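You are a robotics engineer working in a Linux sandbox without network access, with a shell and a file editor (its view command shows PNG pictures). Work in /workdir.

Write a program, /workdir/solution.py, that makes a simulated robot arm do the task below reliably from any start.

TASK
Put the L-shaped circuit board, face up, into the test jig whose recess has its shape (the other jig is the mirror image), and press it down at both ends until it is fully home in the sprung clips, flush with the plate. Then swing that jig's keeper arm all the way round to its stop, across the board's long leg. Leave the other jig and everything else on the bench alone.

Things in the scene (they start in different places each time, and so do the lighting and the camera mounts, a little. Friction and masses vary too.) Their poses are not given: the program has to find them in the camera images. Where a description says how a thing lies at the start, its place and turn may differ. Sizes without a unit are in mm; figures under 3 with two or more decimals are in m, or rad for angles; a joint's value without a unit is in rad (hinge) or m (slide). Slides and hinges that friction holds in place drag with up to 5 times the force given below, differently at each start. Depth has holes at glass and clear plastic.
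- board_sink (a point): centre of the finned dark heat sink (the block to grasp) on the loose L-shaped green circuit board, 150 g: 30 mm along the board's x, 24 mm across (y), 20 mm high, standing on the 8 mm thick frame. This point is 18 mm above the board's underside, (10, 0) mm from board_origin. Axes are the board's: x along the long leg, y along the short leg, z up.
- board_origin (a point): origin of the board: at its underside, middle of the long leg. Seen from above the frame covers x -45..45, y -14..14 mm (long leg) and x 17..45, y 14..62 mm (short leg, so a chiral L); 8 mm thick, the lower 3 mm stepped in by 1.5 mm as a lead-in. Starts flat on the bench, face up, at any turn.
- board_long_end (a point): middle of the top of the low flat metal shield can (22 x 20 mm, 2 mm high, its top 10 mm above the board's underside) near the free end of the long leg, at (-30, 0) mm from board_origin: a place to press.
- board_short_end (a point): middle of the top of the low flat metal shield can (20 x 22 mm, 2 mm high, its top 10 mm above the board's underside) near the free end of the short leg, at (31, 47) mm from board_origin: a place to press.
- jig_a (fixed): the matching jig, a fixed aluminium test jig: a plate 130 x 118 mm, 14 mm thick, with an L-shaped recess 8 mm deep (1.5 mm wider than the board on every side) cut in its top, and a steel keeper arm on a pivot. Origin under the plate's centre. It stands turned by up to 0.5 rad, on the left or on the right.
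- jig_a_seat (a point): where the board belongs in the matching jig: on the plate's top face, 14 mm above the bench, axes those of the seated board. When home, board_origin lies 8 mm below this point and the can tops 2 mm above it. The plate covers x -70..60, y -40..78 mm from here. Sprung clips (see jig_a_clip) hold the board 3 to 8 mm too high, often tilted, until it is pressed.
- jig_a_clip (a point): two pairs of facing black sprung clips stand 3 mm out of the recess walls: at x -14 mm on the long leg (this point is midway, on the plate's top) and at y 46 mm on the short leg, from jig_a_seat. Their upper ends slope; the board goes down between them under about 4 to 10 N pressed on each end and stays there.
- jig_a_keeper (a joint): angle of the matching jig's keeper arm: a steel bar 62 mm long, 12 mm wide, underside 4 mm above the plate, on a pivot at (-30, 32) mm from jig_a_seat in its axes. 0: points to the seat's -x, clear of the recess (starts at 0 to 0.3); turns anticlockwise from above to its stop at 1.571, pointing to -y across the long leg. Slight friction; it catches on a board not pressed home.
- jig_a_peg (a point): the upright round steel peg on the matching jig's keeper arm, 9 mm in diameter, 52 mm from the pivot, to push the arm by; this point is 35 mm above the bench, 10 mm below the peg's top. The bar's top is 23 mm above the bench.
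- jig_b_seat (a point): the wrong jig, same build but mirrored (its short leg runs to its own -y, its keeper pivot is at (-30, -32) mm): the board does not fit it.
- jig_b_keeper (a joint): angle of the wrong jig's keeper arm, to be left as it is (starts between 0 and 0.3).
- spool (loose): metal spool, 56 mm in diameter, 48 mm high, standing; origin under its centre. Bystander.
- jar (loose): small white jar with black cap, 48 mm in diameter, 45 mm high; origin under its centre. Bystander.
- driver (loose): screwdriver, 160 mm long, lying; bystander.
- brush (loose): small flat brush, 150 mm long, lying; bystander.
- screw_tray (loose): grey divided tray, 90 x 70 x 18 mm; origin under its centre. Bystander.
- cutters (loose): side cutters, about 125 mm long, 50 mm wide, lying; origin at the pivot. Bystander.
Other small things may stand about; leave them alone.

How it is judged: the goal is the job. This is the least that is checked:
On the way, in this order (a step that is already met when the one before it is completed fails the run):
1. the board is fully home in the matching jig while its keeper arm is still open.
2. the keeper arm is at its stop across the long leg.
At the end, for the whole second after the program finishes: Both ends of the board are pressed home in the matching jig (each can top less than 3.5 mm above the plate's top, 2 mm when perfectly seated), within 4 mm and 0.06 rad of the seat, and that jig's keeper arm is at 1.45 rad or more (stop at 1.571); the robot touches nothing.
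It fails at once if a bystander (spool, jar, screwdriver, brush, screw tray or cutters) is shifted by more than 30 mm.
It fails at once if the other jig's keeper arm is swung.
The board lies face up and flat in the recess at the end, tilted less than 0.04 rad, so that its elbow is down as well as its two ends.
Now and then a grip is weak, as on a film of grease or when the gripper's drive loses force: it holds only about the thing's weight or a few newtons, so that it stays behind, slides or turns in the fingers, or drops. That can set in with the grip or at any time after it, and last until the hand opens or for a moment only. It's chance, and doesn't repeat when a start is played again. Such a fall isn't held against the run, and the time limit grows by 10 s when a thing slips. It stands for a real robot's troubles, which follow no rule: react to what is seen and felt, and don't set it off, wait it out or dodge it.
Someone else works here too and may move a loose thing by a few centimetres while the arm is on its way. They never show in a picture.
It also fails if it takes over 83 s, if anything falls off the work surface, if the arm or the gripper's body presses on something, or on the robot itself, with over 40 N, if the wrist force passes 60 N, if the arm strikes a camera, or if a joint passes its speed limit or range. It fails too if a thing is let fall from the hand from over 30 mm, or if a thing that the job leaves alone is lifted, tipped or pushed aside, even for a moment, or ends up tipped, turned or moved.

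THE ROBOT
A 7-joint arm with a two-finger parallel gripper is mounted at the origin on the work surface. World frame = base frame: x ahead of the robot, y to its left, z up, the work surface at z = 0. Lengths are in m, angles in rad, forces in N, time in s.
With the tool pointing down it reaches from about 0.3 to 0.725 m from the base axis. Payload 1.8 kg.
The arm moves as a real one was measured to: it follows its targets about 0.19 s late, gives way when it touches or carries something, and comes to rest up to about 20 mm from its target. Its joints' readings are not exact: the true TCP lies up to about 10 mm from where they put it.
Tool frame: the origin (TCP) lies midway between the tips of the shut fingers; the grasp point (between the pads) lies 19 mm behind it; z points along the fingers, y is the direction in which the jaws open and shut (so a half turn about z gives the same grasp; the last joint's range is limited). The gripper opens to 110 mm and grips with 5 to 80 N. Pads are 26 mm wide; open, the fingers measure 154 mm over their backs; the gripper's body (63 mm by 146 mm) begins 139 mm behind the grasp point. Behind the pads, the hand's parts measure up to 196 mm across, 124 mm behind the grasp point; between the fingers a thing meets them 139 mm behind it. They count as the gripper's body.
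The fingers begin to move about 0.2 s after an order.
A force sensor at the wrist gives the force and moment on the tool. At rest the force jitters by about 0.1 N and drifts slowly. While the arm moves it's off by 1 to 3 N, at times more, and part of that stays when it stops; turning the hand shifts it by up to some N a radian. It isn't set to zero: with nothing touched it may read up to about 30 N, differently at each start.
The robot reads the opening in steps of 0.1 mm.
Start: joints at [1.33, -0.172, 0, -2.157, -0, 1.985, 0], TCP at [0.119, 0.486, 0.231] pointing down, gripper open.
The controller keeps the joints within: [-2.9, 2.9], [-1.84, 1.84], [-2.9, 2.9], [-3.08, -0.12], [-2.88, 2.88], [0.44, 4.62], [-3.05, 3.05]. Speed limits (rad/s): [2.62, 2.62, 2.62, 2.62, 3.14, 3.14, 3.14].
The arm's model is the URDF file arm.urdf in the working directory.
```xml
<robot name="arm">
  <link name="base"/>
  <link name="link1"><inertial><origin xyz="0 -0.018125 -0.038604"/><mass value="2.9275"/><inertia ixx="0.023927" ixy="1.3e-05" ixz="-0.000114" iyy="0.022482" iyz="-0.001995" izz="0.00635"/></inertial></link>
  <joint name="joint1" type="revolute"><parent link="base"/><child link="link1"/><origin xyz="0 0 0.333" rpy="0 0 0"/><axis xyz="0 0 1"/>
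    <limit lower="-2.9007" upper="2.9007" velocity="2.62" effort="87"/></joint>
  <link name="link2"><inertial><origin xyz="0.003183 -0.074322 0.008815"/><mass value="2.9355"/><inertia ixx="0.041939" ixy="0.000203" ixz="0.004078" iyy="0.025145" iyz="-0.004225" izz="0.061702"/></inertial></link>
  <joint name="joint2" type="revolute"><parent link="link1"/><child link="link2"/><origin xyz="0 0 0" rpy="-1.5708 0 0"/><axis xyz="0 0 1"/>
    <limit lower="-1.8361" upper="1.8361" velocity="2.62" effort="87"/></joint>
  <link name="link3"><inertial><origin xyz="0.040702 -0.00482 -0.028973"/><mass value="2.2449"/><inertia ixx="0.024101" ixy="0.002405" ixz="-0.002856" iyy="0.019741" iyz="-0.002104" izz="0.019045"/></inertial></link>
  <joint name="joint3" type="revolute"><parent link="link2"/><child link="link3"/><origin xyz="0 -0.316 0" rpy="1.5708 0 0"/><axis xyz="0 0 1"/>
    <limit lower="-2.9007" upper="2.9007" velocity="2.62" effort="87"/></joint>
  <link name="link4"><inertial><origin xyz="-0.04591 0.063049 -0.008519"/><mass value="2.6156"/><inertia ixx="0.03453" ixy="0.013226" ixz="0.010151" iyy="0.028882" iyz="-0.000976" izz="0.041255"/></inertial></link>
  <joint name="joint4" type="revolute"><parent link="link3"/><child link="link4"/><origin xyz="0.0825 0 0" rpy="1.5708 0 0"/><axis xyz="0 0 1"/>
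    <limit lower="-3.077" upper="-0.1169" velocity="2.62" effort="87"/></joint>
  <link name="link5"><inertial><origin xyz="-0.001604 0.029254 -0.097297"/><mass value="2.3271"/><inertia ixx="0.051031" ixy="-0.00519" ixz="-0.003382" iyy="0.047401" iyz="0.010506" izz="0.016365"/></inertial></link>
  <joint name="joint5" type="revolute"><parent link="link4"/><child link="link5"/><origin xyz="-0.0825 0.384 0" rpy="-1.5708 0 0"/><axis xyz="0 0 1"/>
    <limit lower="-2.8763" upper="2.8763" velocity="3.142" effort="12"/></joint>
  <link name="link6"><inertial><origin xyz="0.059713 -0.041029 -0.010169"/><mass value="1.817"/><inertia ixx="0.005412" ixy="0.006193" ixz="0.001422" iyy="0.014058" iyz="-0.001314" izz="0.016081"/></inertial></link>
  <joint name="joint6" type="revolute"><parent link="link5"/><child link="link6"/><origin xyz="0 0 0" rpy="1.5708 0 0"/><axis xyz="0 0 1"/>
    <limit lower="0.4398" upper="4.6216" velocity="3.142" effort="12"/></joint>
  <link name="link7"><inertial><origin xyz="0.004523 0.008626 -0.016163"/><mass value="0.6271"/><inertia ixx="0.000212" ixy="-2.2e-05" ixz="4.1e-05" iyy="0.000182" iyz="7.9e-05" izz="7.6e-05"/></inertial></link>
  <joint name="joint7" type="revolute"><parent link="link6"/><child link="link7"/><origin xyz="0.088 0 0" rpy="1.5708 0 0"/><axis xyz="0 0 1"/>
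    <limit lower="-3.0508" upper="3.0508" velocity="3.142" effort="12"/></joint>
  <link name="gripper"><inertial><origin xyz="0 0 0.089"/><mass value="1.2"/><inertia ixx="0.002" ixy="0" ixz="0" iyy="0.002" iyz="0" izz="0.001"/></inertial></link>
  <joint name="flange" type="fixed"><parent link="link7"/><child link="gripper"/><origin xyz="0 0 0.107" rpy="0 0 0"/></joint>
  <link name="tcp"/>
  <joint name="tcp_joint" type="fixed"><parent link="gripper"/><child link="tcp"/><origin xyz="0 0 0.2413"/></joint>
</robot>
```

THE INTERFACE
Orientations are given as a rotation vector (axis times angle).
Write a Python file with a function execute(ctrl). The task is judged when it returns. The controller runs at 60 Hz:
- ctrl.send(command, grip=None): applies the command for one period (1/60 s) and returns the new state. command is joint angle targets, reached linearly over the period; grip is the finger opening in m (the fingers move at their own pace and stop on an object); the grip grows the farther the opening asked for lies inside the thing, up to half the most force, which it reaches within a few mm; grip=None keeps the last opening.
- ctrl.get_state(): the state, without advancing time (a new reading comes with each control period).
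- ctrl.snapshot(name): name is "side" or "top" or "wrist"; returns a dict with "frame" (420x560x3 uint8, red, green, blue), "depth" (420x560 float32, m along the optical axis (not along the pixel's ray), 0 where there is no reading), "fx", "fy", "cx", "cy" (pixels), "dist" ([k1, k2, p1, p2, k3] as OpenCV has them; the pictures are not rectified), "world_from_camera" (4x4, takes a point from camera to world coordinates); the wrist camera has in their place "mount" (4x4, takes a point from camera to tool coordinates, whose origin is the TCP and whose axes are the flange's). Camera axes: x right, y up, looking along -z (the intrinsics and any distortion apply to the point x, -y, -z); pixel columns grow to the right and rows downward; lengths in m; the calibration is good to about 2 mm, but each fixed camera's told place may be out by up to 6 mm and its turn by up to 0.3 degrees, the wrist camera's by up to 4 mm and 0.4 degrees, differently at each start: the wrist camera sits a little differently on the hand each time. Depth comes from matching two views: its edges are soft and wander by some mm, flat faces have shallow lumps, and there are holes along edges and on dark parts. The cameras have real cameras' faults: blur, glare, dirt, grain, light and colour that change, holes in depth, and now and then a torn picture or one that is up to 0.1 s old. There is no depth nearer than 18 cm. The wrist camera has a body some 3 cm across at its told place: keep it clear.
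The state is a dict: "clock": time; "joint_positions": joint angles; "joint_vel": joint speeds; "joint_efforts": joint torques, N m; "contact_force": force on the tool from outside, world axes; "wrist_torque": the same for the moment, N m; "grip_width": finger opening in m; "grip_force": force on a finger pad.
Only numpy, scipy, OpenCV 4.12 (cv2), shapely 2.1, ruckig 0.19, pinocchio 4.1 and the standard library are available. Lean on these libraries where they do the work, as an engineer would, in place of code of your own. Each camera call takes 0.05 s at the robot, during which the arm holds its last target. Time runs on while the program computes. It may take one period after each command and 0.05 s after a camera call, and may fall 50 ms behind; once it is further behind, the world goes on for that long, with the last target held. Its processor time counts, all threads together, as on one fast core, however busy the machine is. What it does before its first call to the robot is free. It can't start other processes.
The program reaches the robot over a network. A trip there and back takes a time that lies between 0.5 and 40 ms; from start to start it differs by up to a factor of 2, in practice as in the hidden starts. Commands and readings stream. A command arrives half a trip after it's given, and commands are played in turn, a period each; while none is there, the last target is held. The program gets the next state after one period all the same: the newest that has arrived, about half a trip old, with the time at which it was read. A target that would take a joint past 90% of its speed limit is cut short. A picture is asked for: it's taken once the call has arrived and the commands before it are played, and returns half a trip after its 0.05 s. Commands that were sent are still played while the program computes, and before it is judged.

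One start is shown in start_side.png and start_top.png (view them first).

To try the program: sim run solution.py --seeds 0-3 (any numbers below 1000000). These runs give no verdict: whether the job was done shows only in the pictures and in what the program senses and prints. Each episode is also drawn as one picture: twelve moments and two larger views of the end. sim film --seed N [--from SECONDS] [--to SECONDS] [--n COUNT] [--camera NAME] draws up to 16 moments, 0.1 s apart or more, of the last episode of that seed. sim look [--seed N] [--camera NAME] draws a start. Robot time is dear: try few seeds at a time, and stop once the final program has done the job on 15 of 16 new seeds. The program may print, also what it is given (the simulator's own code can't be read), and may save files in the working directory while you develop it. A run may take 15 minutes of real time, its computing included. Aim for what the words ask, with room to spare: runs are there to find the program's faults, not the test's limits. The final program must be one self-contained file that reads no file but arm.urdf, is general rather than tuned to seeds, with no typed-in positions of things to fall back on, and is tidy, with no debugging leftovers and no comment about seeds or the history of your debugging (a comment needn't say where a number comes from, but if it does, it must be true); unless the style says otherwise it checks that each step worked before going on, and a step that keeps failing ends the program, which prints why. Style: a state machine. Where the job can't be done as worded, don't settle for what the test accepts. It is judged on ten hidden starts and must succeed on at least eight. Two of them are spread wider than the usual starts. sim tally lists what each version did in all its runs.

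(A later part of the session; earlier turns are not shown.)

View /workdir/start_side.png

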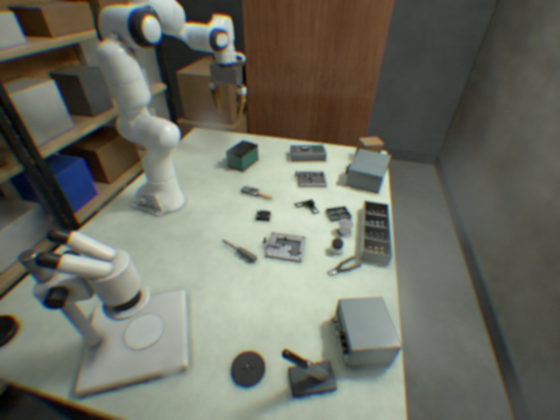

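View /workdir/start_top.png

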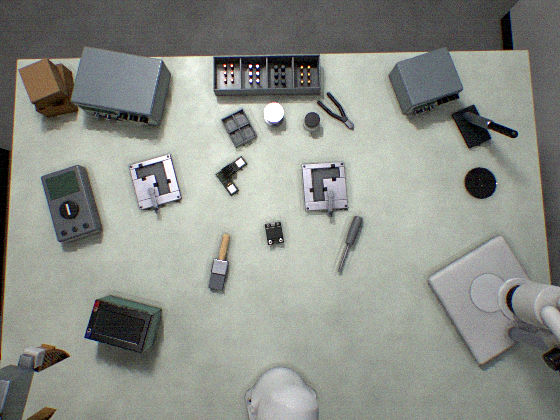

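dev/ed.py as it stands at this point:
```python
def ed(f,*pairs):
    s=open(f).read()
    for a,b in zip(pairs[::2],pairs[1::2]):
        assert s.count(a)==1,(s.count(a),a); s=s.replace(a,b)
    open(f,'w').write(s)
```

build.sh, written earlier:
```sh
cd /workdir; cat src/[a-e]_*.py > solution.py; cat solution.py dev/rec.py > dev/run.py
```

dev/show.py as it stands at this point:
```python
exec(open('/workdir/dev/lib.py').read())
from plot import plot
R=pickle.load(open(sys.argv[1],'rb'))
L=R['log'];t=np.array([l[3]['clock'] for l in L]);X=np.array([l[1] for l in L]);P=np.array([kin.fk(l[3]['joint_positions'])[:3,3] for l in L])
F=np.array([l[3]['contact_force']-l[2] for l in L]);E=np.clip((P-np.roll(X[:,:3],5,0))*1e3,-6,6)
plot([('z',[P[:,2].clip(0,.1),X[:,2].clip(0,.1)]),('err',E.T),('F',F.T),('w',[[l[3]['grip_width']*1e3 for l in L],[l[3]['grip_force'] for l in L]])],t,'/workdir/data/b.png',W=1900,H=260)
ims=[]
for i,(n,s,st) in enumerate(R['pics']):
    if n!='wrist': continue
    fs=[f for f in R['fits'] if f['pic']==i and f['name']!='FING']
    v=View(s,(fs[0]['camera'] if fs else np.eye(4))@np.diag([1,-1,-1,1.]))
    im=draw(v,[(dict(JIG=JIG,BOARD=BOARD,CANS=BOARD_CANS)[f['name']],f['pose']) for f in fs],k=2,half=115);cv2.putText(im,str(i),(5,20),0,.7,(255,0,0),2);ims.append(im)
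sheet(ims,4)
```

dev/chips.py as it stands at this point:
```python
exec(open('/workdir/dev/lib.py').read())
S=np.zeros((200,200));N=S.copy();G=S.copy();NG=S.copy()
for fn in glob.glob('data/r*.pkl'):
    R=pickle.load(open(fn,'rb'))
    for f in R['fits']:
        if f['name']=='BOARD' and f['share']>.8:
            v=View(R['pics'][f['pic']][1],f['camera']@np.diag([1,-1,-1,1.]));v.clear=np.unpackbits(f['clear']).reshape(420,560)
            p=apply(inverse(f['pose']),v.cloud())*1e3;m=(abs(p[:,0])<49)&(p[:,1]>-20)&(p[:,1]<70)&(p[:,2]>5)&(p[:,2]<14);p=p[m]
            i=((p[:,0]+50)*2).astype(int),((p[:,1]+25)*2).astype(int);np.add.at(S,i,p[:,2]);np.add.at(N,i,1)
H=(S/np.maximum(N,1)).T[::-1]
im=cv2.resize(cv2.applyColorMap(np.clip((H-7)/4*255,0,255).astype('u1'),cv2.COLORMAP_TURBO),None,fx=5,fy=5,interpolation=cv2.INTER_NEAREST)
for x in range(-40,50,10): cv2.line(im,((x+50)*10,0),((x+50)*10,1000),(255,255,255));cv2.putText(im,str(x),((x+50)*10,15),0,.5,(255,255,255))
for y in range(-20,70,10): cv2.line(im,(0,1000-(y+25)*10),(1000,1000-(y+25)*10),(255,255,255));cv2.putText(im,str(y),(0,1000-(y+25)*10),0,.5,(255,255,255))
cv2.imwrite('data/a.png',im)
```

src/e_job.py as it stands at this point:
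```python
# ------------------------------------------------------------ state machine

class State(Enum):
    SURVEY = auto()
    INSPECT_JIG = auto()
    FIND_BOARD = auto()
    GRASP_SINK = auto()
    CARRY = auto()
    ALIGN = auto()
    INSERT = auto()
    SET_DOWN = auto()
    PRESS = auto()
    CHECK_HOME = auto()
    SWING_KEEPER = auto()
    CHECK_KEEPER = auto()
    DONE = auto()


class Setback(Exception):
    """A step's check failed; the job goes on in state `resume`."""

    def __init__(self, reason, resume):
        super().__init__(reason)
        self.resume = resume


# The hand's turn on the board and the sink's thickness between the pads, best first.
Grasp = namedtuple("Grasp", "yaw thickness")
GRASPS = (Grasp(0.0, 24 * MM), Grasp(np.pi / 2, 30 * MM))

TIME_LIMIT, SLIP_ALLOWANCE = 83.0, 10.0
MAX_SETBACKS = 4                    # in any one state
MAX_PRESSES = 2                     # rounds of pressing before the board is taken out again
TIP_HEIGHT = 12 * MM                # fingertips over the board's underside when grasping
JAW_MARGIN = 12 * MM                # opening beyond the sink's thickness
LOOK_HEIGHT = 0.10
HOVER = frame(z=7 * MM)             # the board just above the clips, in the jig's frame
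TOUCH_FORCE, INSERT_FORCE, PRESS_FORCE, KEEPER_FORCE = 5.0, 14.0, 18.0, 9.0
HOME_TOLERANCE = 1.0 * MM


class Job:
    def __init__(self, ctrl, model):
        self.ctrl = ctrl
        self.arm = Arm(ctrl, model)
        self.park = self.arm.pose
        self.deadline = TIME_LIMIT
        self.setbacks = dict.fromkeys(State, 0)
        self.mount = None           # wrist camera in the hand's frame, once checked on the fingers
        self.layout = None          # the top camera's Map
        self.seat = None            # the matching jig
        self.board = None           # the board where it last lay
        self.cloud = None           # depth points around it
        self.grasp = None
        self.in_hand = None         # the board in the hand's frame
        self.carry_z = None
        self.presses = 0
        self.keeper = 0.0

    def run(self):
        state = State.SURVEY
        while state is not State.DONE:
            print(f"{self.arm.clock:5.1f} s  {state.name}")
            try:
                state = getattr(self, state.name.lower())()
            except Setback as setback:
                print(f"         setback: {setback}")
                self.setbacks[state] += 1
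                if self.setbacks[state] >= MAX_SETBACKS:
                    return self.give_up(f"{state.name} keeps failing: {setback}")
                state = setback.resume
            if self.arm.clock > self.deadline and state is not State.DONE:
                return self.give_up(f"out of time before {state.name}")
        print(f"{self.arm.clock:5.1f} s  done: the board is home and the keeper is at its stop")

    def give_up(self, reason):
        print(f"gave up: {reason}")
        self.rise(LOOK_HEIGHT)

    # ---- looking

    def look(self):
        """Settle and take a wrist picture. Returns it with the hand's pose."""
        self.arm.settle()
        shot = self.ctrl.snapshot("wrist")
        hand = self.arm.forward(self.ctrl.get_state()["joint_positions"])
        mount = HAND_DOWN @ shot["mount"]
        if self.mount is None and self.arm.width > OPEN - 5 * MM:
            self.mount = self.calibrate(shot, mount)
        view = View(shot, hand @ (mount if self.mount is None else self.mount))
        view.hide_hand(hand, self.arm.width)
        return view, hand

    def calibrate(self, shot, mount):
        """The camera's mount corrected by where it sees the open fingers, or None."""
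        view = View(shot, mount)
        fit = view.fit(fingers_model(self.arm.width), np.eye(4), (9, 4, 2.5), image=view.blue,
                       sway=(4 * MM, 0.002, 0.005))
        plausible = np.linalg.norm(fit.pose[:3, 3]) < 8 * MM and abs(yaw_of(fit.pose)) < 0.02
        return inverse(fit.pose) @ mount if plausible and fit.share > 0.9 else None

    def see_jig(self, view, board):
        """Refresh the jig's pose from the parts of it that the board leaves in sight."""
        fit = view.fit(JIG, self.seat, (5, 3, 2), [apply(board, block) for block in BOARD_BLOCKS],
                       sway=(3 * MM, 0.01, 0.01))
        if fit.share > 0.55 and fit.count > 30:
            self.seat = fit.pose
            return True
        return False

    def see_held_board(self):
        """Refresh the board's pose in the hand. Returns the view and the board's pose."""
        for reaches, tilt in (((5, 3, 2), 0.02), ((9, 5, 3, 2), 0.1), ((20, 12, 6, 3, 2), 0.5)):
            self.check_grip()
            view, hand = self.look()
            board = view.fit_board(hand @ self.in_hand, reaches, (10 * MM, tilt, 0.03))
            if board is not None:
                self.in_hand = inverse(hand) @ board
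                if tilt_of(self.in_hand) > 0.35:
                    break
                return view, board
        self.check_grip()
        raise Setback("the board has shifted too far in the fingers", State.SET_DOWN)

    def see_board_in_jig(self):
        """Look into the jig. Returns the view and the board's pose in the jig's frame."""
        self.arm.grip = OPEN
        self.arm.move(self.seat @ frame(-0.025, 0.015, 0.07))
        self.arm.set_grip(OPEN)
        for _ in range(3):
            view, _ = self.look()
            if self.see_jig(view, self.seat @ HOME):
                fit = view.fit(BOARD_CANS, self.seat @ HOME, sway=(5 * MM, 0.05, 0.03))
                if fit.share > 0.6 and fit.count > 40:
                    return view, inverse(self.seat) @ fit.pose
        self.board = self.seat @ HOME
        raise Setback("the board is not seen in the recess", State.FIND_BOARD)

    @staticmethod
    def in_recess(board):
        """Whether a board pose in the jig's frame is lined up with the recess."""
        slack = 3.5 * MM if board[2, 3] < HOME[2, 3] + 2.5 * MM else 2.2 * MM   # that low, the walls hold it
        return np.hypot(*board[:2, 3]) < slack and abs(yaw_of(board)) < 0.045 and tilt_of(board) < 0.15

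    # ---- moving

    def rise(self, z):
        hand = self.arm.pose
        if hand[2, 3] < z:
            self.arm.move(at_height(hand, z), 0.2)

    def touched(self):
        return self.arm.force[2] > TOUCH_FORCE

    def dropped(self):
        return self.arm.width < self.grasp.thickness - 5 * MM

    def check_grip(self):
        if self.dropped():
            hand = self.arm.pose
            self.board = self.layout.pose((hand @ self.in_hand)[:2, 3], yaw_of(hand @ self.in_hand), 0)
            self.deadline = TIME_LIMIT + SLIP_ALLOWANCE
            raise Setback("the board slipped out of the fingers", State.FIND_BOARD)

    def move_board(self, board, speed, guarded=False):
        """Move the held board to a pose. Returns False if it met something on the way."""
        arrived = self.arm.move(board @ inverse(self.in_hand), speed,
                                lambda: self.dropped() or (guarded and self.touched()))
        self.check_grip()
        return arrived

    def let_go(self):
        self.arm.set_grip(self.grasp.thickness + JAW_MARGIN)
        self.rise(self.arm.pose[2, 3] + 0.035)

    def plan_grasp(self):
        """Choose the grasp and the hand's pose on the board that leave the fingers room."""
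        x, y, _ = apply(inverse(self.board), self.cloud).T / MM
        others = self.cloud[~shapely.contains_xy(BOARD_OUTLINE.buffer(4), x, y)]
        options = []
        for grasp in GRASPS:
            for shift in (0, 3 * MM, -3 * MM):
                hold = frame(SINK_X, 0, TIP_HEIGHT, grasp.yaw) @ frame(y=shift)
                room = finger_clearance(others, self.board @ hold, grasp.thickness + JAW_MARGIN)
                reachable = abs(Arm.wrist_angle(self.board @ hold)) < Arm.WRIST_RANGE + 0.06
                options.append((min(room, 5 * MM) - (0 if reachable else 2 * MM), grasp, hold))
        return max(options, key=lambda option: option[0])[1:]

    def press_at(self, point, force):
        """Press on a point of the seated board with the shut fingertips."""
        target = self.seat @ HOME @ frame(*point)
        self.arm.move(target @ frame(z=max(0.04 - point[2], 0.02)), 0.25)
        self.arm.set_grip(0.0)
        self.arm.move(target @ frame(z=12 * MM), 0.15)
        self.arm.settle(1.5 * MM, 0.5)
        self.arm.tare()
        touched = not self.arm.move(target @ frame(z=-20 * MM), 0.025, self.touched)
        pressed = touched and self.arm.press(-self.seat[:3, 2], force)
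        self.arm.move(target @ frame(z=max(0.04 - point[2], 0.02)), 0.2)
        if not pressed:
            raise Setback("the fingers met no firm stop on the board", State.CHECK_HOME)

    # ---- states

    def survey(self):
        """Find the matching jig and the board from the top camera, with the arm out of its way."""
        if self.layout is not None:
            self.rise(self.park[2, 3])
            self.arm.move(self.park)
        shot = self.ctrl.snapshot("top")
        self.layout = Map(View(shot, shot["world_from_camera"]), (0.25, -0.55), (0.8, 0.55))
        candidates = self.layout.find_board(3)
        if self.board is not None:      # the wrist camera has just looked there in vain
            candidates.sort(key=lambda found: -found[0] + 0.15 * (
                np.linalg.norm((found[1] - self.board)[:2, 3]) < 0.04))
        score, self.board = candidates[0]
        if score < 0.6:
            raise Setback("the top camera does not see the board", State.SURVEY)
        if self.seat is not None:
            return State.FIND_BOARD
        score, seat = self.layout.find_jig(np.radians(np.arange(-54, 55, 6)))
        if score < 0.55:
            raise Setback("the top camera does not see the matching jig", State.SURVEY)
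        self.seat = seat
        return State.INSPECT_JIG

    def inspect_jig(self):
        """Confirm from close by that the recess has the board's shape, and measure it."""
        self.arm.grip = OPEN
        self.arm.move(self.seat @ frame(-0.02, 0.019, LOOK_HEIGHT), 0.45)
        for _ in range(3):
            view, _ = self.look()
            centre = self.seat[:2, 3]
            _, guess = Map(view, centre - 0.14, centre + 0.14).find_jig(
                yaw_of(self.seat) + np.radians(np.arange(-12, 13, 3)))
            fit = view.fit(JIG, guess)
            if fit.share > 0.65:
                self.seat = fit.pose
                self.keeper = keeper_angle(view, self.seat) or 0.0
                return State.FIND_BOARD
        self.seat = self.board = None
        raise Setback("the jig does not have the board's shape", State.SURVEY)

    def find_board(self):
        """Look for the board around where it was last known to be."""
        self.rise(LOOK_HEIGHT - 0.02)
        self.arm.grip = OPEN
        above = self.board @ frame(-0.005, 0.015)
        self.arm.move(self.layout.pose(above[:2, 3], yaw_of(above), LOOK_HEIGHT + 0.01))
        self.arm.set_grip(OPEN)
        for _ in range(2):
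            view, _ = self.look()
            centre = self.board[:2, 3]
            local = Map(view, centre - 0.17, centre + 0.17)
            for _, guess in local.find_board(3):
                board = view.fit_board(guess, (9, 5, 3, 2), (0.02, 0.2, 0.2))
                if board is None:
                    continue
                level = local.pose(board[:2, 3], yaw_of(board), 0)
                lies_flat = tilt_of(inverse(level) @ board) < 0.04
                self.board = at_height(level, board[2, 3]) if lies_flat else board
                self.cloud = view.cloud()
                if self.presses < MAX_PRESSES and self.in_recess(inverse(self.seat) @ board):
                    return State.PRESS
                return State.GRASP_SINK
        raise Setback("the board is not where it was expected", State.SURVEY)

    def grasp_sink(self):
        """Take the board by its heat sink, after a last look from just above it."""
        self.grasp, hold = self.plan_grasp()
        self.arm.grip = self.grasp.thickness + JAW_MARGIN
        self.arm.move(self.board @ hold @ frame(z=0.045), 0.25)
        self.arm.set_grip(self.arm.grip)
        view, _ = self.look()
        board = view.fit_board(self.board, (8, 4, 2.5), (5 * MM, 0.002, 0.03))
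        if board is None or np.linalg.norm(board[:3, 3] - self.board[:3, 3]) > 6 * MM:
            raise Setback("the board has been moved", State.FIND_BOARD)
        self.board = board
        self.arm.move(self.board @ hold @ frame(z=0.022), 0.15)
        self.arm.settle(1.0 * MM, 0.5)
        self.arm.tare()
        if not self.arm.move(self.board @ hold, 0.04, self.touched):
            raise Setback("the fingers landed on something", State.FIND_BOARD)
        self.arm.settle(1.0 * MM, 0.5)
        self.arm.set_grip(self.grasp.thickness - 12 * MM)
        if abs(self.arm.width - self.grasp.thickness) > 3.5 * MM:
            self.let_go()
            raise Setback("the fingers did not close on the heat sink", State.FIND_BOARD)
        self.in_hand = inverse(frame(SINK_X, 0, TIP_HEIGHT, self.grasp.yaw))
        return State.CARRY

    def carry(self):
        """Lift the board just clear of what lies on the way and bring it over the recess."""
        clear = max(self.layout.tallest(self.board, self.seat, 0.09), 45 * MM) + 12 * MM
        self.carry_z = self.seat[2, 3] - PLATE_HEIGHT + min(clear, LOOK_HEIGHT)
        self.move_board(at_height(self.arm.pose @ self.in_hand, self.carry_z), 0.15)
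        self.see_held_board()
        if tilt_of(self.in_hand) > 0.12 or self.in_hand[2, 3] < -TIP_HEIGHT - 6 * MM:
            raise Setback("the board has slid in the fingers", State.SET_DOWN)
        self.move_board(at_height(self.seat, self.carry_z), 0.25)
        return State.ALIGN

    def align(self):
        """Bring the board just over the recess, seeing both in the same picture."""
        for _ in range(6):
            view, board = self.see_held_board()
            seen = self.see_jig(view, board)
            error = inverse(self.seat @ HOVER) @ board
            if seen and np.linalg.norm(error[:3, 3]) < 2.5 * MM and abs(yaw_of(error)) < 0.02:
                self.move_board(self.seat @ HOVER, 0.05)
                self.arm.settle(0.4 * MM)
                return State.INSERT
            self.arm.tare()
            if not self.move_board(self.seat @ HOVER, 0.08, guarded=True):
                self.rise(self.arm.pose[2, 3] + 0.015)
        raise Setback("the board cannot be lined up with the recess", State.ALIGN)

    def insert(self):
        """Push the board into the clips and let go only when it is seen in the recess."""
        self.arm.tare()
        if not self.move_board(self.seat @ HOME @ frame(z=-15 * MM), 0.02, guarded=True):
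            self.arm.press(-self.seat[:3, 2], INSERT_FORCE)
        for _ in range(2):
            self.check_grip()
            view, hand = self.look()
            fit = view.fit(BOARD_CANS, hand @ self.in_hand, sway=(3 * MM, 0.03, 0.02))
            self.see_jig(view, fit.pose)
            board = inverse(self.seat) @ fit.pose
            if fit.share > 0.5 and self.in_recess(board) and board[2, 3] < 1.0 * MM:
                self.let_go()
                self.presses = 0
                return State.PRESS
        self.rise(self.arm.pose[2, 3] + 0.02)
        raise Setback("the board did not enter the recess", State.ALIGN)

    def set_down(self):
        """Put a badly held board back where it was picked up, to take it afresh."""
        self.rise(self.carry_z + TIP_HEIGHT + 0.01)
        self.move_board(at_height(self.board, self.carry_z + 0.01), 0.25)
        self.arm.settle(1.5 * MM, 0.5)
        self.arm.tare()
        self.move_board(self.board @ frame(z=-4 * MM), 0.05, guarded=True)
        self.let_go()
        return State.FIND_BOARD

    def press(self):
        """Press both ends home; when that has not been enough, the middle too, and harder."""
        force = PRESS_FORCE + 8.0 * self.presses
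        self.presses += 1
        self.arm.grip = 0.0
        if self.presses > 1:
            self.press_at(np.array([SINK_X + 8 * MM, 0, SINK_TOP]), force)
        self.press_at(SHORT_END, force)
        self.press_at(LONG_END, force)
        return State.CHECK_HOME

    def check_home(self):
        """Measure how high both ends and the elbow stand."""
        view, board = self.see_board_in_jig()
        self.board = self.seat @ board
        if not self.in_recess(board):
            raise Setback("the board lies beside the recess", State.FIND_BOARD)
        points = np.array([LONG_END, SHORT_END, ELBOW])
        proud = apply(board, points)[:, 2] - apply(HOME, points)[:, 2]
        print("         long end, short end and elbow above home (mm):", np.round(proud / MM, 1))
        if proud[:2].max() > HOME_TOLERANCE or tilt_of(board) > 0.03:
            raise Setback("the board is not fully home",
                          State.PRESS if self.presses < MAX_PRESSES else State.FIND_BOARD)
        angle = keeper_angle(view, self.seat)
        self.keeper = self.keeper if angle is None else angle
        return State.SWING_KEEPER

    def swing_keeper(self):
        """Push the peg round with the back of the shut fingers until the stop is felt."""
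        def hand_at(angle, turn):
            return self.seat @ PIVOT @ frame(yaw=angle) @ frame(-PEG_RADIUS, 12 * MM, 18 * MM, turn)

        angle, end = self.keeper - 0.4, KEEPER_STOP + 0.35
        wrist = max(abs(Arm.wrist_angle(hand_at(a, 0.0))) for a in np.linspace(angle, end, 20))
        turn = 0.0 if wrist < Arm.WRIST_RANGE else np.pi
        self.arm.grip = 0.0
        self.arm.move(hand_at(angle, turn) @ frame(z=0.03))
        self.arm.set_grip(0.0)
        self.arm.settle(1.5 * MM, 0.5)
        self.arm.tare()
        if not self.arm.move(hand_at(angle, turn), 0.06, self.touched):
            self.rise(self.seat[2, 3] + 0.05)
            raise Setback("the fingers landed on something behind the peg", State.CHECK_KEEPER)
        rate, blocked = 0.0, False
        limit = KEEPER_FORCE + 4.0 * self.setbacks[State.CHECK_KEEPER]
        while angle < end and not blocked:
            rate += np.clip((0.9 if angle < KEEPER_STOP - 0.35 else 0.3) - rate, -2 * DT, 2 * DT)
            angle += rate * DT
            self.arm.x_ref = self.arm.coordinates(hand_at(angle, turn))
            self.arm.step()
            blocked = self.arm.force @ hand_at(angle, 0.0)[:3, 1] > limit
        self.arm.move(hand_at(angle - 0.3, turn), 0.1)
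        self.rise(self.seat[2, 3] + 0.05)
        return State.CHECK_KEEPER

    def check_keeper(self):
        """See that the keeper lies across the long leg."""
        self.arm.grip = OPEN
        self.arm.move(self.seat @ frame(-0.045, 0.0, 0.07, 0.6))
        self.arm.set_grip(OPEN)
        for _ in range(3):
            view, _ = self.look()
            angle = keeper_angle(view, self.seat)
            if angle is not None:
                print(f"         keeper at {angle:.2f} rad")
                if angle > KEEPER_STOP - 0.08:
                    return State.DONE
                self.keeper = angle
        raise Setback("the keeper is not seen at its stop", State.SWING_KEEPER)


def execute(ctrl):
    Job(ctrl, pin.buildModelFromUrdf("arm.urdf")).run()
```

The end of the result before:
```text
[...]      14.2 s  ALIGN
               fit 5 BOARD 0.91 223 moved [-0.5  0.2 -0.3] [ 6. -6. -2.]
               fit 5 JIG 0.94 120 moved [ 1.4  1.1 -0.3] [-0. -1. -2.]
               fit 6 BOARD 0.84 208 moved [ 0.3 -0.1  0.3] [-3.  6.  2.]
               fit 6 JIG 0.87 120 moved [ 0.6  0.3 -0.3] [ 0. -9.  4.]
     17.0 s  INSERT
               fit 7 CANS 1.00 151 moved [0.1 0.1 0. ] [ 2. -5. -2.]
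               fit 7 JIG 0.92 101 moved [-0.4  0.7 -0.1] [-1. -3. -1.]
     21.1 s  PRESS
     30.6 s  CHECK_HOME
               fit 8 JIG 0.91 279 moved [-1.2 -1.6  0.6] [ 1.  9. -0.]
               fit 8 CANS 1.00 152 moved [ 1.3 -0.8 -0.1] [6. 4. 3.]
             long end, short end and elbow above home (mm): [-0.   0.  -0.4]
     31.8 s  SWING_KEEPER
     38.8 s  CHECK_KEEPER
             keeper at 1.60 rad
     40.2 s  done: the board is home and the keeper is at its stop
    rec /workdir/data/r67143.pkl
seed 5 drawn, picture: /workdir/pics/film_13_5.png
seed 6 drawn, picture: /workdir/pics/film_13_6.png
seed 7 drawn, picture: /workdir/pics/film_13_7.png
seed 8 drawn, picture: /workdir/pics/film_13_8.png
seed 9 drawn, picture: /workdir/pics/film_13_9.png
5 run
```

```bash
cd /workdir; python dev/show.py data/r83012.pkl; python - <<'E'
exec(open('dev/lib.py').read())
for fn in sorted(glob.glob('data/r*.pkl')):
  R=pickle.load(open(fn,'rb'));F=R['fits']
  for a,b in zip(F,F[1:]):
    if a['name']=='CANS' and b['name']=='JIG' and a['pic']==b['pic']: print(fn,a['pic'],p6(inverse(b['pose'])@a['pose']))
E
```

View /workdir/data/a.png

View /workdir/data/b.png

```text
data/r31447.pkl 7 [ 0.79 -0.47 -8.43  1.66 -7.08 -0.42]
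data/r34683.pkl 7 [ 0.29 -0.04 -8.15  5.56  4.35 -0.17]
data/r38544.pkl 7 [  0.89   0.91  -8.17  -3.1  -18.31   0.01]
data/r63017.pkl 7 [ 0.94 -0.05 -8.46  6.45 -1.66 -1.6 ]
data/r63484.pkl 5 [-3.76  1.68 46.8  -6.36 -9.52  0.68]
data/r63484.pkl 6 [-0.05 -0.64  7.37 -1.49  2.77 -0.57]
data/r63484.pkl 7 [ 0.47 -0.4  -7.57  7.47 -0.63  2.53]
data/r67143.pkl 7 [ 0.91 -0.79 -8.16  1.6  -3.86 -0.78]
data/r74044.pkl 7 [ 0.51  0.88 -7.2   3.1   4.84 -0.49]
data/r77778.pkl 7 [ 0.7   0.61 -7.54  4.25 -2.1  -1.16]
data/r8075.pkl 7 [ 0.68 -0.62 -7.29  5.83  2.1  -1.2 ]
data/r83012.pkl 7 [ 0.85  0.03 -7.97  6.77  8.86  3.51]
```

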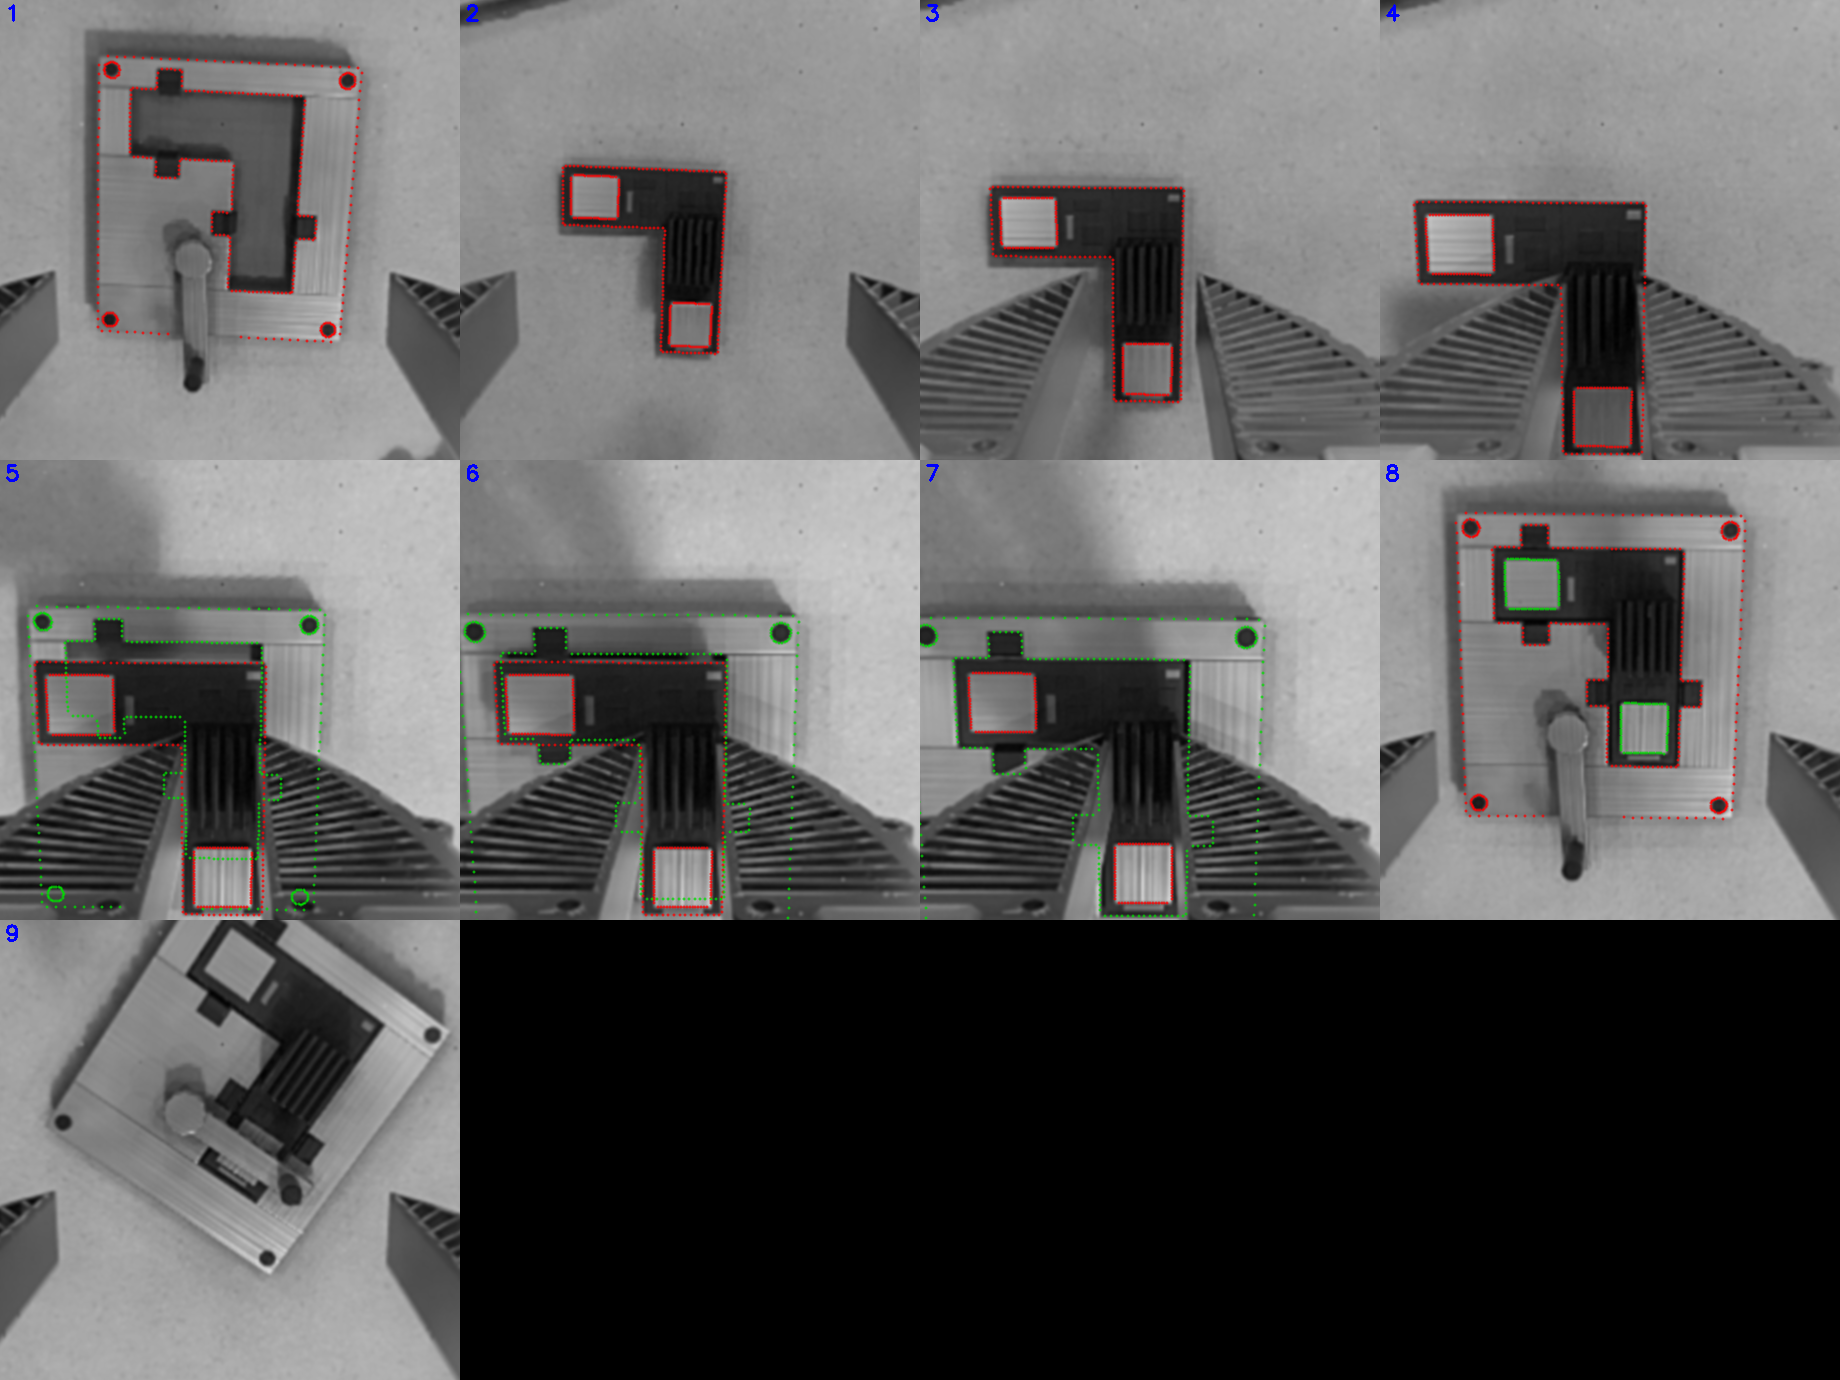

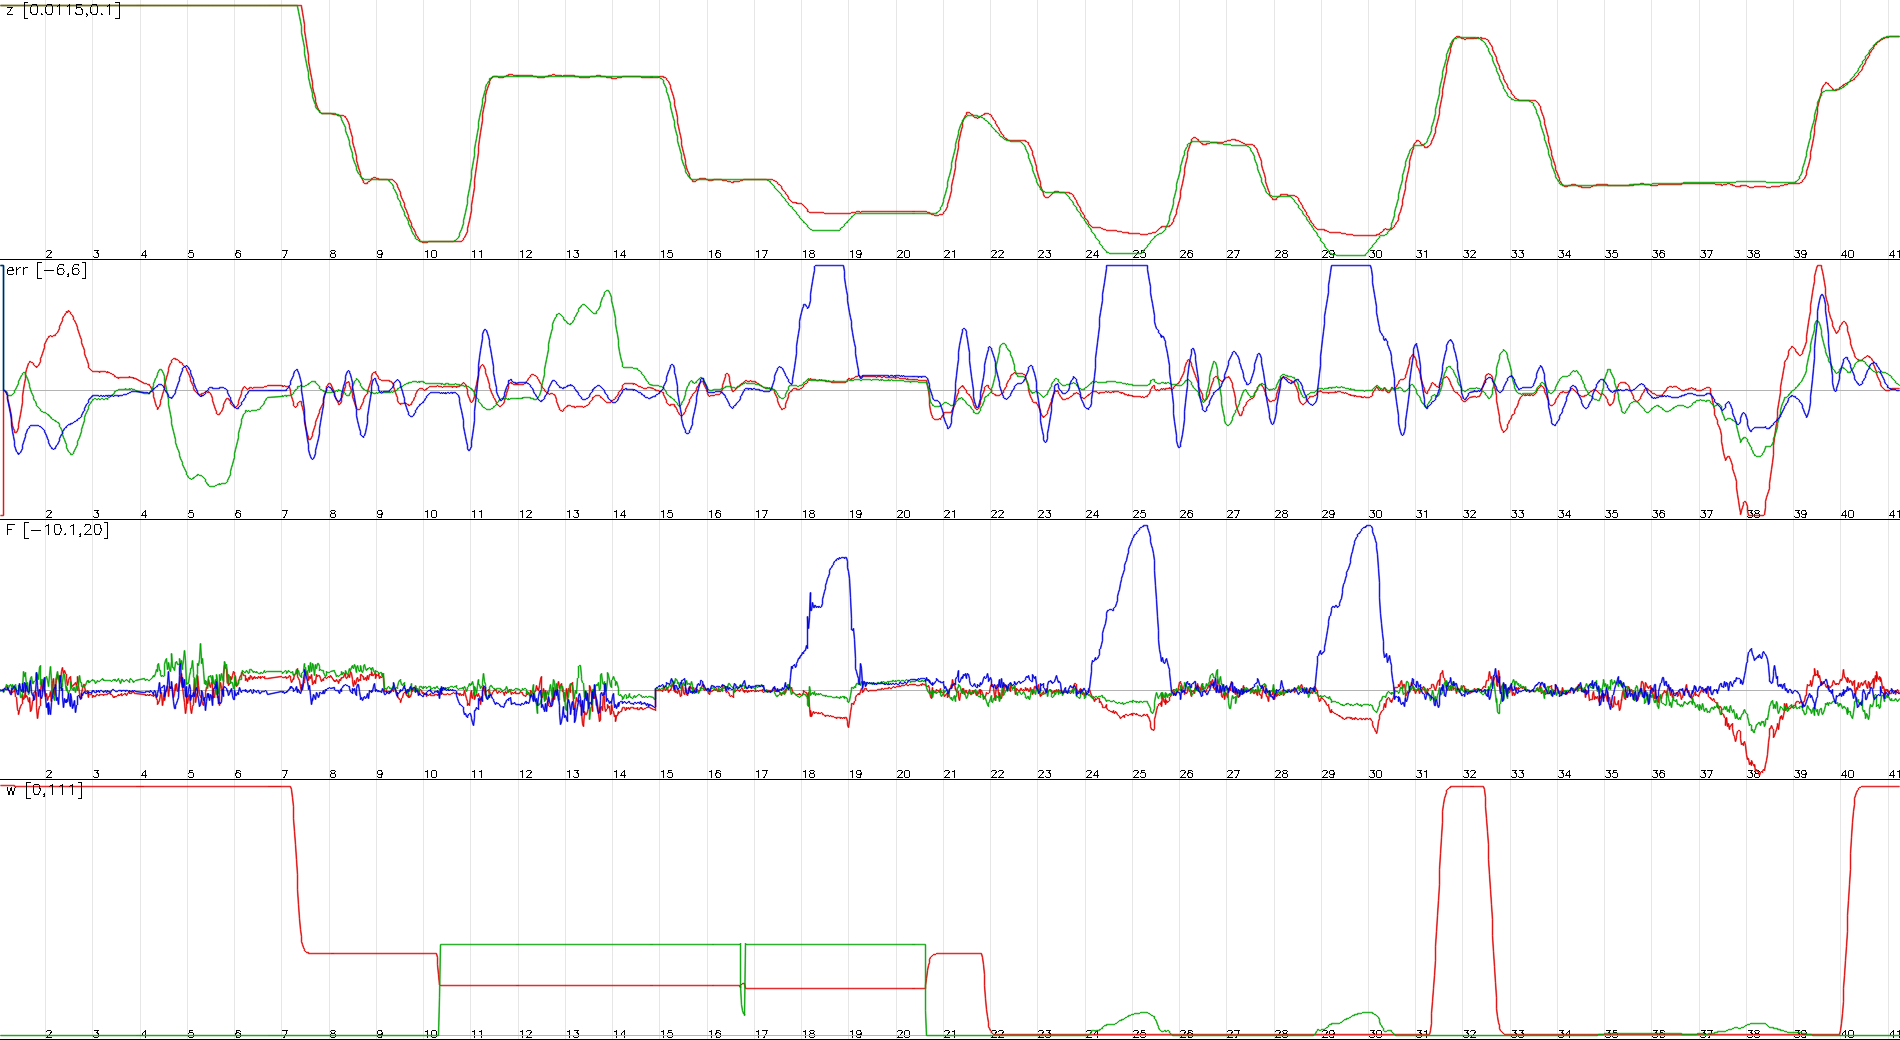

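```bash
cd /workdir; python - <<'E'
import sys;sys.path.insert(0,'dev');from ed import ed
ed('src/e_job.py',"        return self.arm.width < self.grasp.thickness - 5 * MM\n","        return self.arm.width < SQUEEZE + 4 * MM\n",
"self.arm.set_grip(self.grasp.thickness - 12 * MM)","self.arm.set_grip(SQUEEZE)",
"LOOK_HEIGHT = 0.10\n","SQUEEZE = 4 * MM                    # opening ordered when gripping; only empty fingers get there\nLOOK_HEIGHT = 0.10\n")
E
sh dev/build.sh
mk(){ cat dev/run.py > dev/drop.py; cat >> dev/drop.py <<E
_s=_P.send;_n=[0]
def _send(s,u,g=None):
    j=s.job
    if _n[0]==0 and j.carry_z is not None and np.linalg.norm((j.arm.pose@j.in_hand-j.seat)[:2,3])<$1: _n[0]=1;print('   INJECTED DROP',j.arm.clock)
    if 0<_n[0]<14: _n[0]+=1;g=0.034
    return _s(s,u,g)
_P.send=_send
E
}
mk 0.2; sim run dev/drop.py --seeds 10 | grep -v FING; mk 0.09; sim run dev/drop.py --seeds 11 | grep -v FING;  mk 0.035; sim run dev/drop.py --seeds 12 | grep -v FING
```

```text
seed 10: ran (50.23 s, 1.57 s of it while the program computed)
  peaks (forces smoothed over 0.04 s; joint_speed as a share of its limit): {'wrist_N': 20.22, 'joint_speed': 0.42}
  printed:
      0.0 s  SURVEY
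      0.0 s  INSPECT_JIG
               fit 1 JIG 0.91 361 moved [ 0.6  1.1 -0.2] [  2.  -1. -10.]
      4.4 s  FIND_BOARD
               fit 2 BOARD 0.97 277 moved [-2.6  0.4 -0.3] [  3.   1. -34.]
      6.9 s  GRASP_SINK
               fit 3 BOARD 0.93 264 moved [-0.6  1.  -0.8] [ 1. -3.  1.]
     11.0 s  CARRY
               fit 4 BOARD 0.95 229 moved [-0.5 -0.1  0.4] [-2.  1. -3.]
       INJECTED DROP 12.9
             setback: the board slipped out of the fingers
     13.9 s  FIND_BOARD
               fit 5 BOARD 0.99 168 moved [-8.7  5.9  0.9] [ -45.  122. -157.]
     15.3 s  GRASP_SINK
               fit 6 BOARD 0.96 273 moved [ 2.1 -0.2 -1.8] [ 1. -1.  3.]
     19.9 s  CARRY
               fit 7 BOARD 0.97 233 moved [-0.6 -0.1  0.5] [-3. -1. -3.]
     22.6 s  ALIGN
               fit 8 BOARD 0.85 205 moved [ 0.  0. -0.] [ 3.  4. -0.]
               fit 8 JIG 0.97 111 moved [ 0.1  1.1 -1. ] [-2. -7.  1.]
               fit 9 BOARD 0.81 195 moved [ 0.  -0.   0.1] [1. 1. 0.]
               fit 9 JIG 0.90 87 moved [-0.7  0.8  0.6] [ 4.  6. -1.]
     25.5 s  INSERT
               fit 10 CANS 0.99 140 moved [-0.2 -0.  -0.1] [ 2.  1. -1.]
               fit 10 JIG 0.89 84 moved [-0.4 -0.1 -0.3] [ 0. -3.  0.]
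     30.2 s  PRESS
     39.7 s  CHECK_HOME
               fit 11 JIG 0.91 229 moved [ 0.8 -1.1  0.8] [-1.  6.  2.]
               fit 11 CANS 1.00 152 moved [ 0.6  0.4 -0.1] [5. 2. 0.]
             long end, short end and elbow above home (mm): [-0.1  0.  -0.3]
     40.6 s  SWING_KEEPER
     47.4 s  CHECK_KEEPER
             keeper at 1.61 rad
     48.8 s  done: the board is home and the keeper is at its stop
    rec /workdir/data/r31551.pkl
seed 10 drawn, picture: /workdir/pics/film_14_10.png
1 run
seed 11: ran (66.02 s, 4.27 s of it while the program computed)
  peaks (forces smoothed over 0.04 s; joint_speed as a share of its limit): {'wrist_N': 20.2, 'joint_speed': 0.58}
  printed:
      0.0 s  SURVEY
      0.0 s  INSPECT_JIG
               fit 1 JIG 0.95 380 moved [-0.4  0.6  0.1] [ -1.  -1. -16.]
      4.0 s  FIND_BOARD
               fit 2 BOARD 1.00 284 moved [-2.2 -0.7 -0.2] [  2.  -1. -28.]
      6.4 s  GRASP_SINK
               fit 3 BOARD 0.92 259 moved [-0.4  1.1 -0.3] [ 1. -1. -1.]
     10.3 s  CARRY
               fit 4 BOARD 0.98 237 moved [-0.3 -0.2  0.4] [2. 3. 3.]
       INJECTED DROP 12.9917
             setback: the board slipped out of the fingers
     13.6 s  FIND_BOARD
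               fit 5 BOARD 0.23 59 moved [ 4.  -4.4  8.9] [-459. -366.  -90.]
               fit 5 CANS 0.29 37 moved [  4.8 -10.   11.8] [-453. -387.   31.]
               fit 5 BOARD 0.12 35 moved [ 1.7 -2.6  6.3] [-264. -206.   17.]
               fit 5 CANS 0.14 22 moved [ 1.9 -3.   6.1] [-257. -208.   22.]
               fit 5 BOARD 0.26 69 moved [-5.3 11.3 -6.9] [  26.    3. -290.]
               fit 5 CANS 0.45 68 moved [ 3.   8.7 -7.1] [  -2.   -6. -293.]
               fit 6 BOARD 0.16 44 moved [  7.8 -10.2   8.8] [-402. -392.    1.]
               fit 6 CANS 0.27 35 moved [ 7.3 -9.7  7.7] [-402. -392.    3.]
               fit 6 BOARD 0.19 56 moved [ 1.  -1.1  1.5] [-80. -40.  23.]
               fit 6 CANS 0.16 24 moved [ 2.8  0.4 -7.1] [231. 177. 144.]
               fit 6 BOARD 0.25 65 moved [-6.4 15.6 -6.5] [  38.    5. -288.]
               fit 6 CANS 0.34 49 moved [-3.4 15.  -6.8] [  29.    4. -297.]
             setback: the board is not where it was expected
     15.0 s  SURVEY
     18.7 s  FIND_BOARD
               fit 8 BOARD 0.26 76 moved [ 6.8 -3.  -2.5] [-43. -23.   5.]
               fit 8 CANS 0.25 38 moved [ 3.5 -0.7 -0.3] [-81.  -7. -51.]
               fit 8 BOARD 0.18 51 moved [ 0.3 -0.6 -0.6] [-143.  -81.  -76.]
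               fit 8 CANS 0.21 32 moved [-0.4  3.3 -8.4] [199. 155. -41.]
               fit 8 BOARD 0.16 45 moved [ 9.1 -7.6 -1. ] [-187. -170.  244.]
               fit 8 CANS 0.16 23 moved [ 6.6  0.9 -0.4] [-179. -110.  229.]
               fit 9 BOARD 0.26 78 moved [ 6.7 -2.9 -2.6] [-41. -25.   3.]
               fit 9 CANS 0.18 28 moved [-1.9 -1.7  2.6] [-133.  -36.  -55.]
               fit 9 BOARD 0.22 60 moved [-1.5 -4.7  0.2] [-113. -119.   95.]
               fit 9 CANS 0.19 26 moved [ 0.7 -1.  -0.2] [-120. -109.   23.]
               fit 9 BOARD 0.15 41 moved [ 6.8 -1.4 -0.5] [-144. -106.   94.]
               fit 9 CANS 0.16 24 moved [ 3.4 -1.2  1.4] [-136.  -80.  164.]
             setback: the board is not where it was expected
     22.8 s  SURVEY
     26.6 s  FIND_BOARD
               fit 11 BOARD 0.09 24 moved [5.2 5.4 2.3] [-188.  -62.   10.]
               fit 11 CANS 0.17 18 moved [3.6 2.2 6.8] [-332. -193.   15.]
               fit 11 BOARD 0.79 207 moved [-1.   0.7  0.1] [39. 36.  6.]
     30.6 s  GRASP_SINK
               fit 12 BOARD 0.71 200 moved [-4.4  0.1 -0.2] [ 0. -1. -1.]
               fit 12 CANS 1.00 152 moved [-4.2 -0.  -0.1] [-1. -0.  1.]
     36.1 s  CARRY
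               fit 13 BOARD 0.87 212 moved [-1.  -0.2  0.4] [2. 5. 3.]
     38.6 s  ALIGN
               fit 14 BOARD 0.89 216 moved [-0. -0. -0.] [-1. -3. -1.]
               fit 14 JIG 0.91 107 moved [-0.4  0.9 -0.7] [ 2. -9.  3.]
               fit 15 BOARD 0.79 191 moved [0. 0. 0.] [ 5.  4. -0.]
               fit 15 JIG 0.89 88 moved [-0.9  0.3  0.1] [-1.  2. -1.]
     41.1 s  INSERT
               fit 16 CANS 1.00 149 moved [-0.1  0.1 -0. ] [0. 1. 0.]
               fit 16 JIG 0.92 87 moved [-0.4 -0.  -0.3] [ 1. -4.  0.]
     45.7 s  PRESS
     55.1 s  CHECK_HOME
               fit 17 JIG 0.94 240 moved [ 0.9 -0.6  1. ] [ 0. 11. -2.]
               fit 17 CANS 1.00 152 moved [ 0.8  0.6 -0.1] [-2.  0.  2.]
             long end, short end and elbow above home (mm): [-0.1 -0.2 -0.1]
     56.0 s  SWING_KEEPER
     63.1 s  CHECK_KEEPER
             keeper at 1.61 rad
     64.5 s  done: the board is home and the keeper is at its stop
    rec /workdir/data/r33100.pkl
seed 11 drawn, picture: /workdir/pics/film_15_11.png
1 run
seed 12: ran (37.46 s, 1.62 s of it while the program computed)
  peaks (forces smoothed over 0.04 s; joint_speed as a share of its limit): {'wrist_N': 20.28, 'joint_speed': 0.64}
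  printed:
      0.0 s  SURVEY
      0.0 s  INSPECT_JIG
               fit 1 JIG 0.94 374 moved [-0.3  0.7  0.1] [ -1.   1. -21.]
      5.0 s  FIND_BOARD
               fit 2 BOARD 0.98 276 moved [-1.1 -0.3 -0.1] [-0.  2. 46.]
      7.4 s  GRASP_SINK
               fit 3 BOARD 0.98 276 moved [ 1.2 -0.6 -0. ] [ 0. -2.  1.]
     11.3 s  CARRY
               fit 4 BOARD 0.98 242 moved [ 0.8  0.2 -0.1] [-2. -9. -1.]
       INJECTED DROP 14.3917
     14.8 s  ALIGN
               fit 5 BOARD 0.21 35 moved [ -9.1   1.2 -53.8] [ 55. -91.   7.]
               fit 5 CANS 0.00 0 moved [ 0. -0.  0.] [ 0.  0. -0.]
             setback: the board slipped out of the fingers
     15.1 s  FIND_BOARD
               fit 6 BOARD 0.67 191 moved [-0.8  0.3  0.1] [ 65.  51. -33.]
               fit 6 CANS 1.00 152 moved [-0.8  0.3  0.1] [ 63.  51. -35.]
     16.7 s  PRESS
     26.4 s  CHECK_HOME
               fit 7 JIG 0.97 248 moved [ 0.2  0.5 -0.1] [ 2. -1.  1.]
               fit 7 CANS 1.00 152 moved [ 0.2 -0.7 -0.2] [ 4.  4. -9.]
             long end, short end and elbow above home (mm): [-0.1 -0.1 -0.4]
     27.5 s  SWING_KEEPER
     34.6 s  CHECK_KEEPER
             keeper at 1.60 rad
     36.0 s  done: the board is home and the keeper is at its stop
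    rec /workdir/data/r59363.pkl
seed 12 drawn, picture: /workdir/pics/film_16_12.png
1 run
```

```bash
cd /workdir; python - <<'E'
import pickle,cv2,numpy as np
ims=[]
for fn,I in (('r33100',(5,7,8,11)),('r31551',(5,)),('r59363',(6,))):
    R=pickle.load(open(f'data/{fn}.pkl','rb'));ims+=[R['pics'][i][1]['frame'][...,::-1] for i in I]
cv2.imwrite('data/a.png',np.vstack([np.hstack(ims[:3]),np.hstack(ims[3:])]))
E
sim tally | tail -5
```

View /workdir/data/a.png

```text
version 5, dev/run.py: 6 runs, on seeds 1,5-9; peak wrist force 20 N, highest fall 0 mm, largest shift of a thing to be left alone 0 mm
version 6, dev/drop.py: 1 runs, on seeds 10; peak wrist force 20 N, highest fall 29 mm, largest shift of a thing to be left alone 0 mm
version 7, dev/drop.py: 1 runs, on seeds 11; peak wrist force 20 N, highest fall 35 mm, largest shift of a thing to be left alone 0 mm
version 8, dev/drop.py: 1 runs, on seeds 12; peak wrist force 20 N, highest fall 23 mm, largest shift of a thing to be left alone 0 mm
The program as it stands hasn't run.
```

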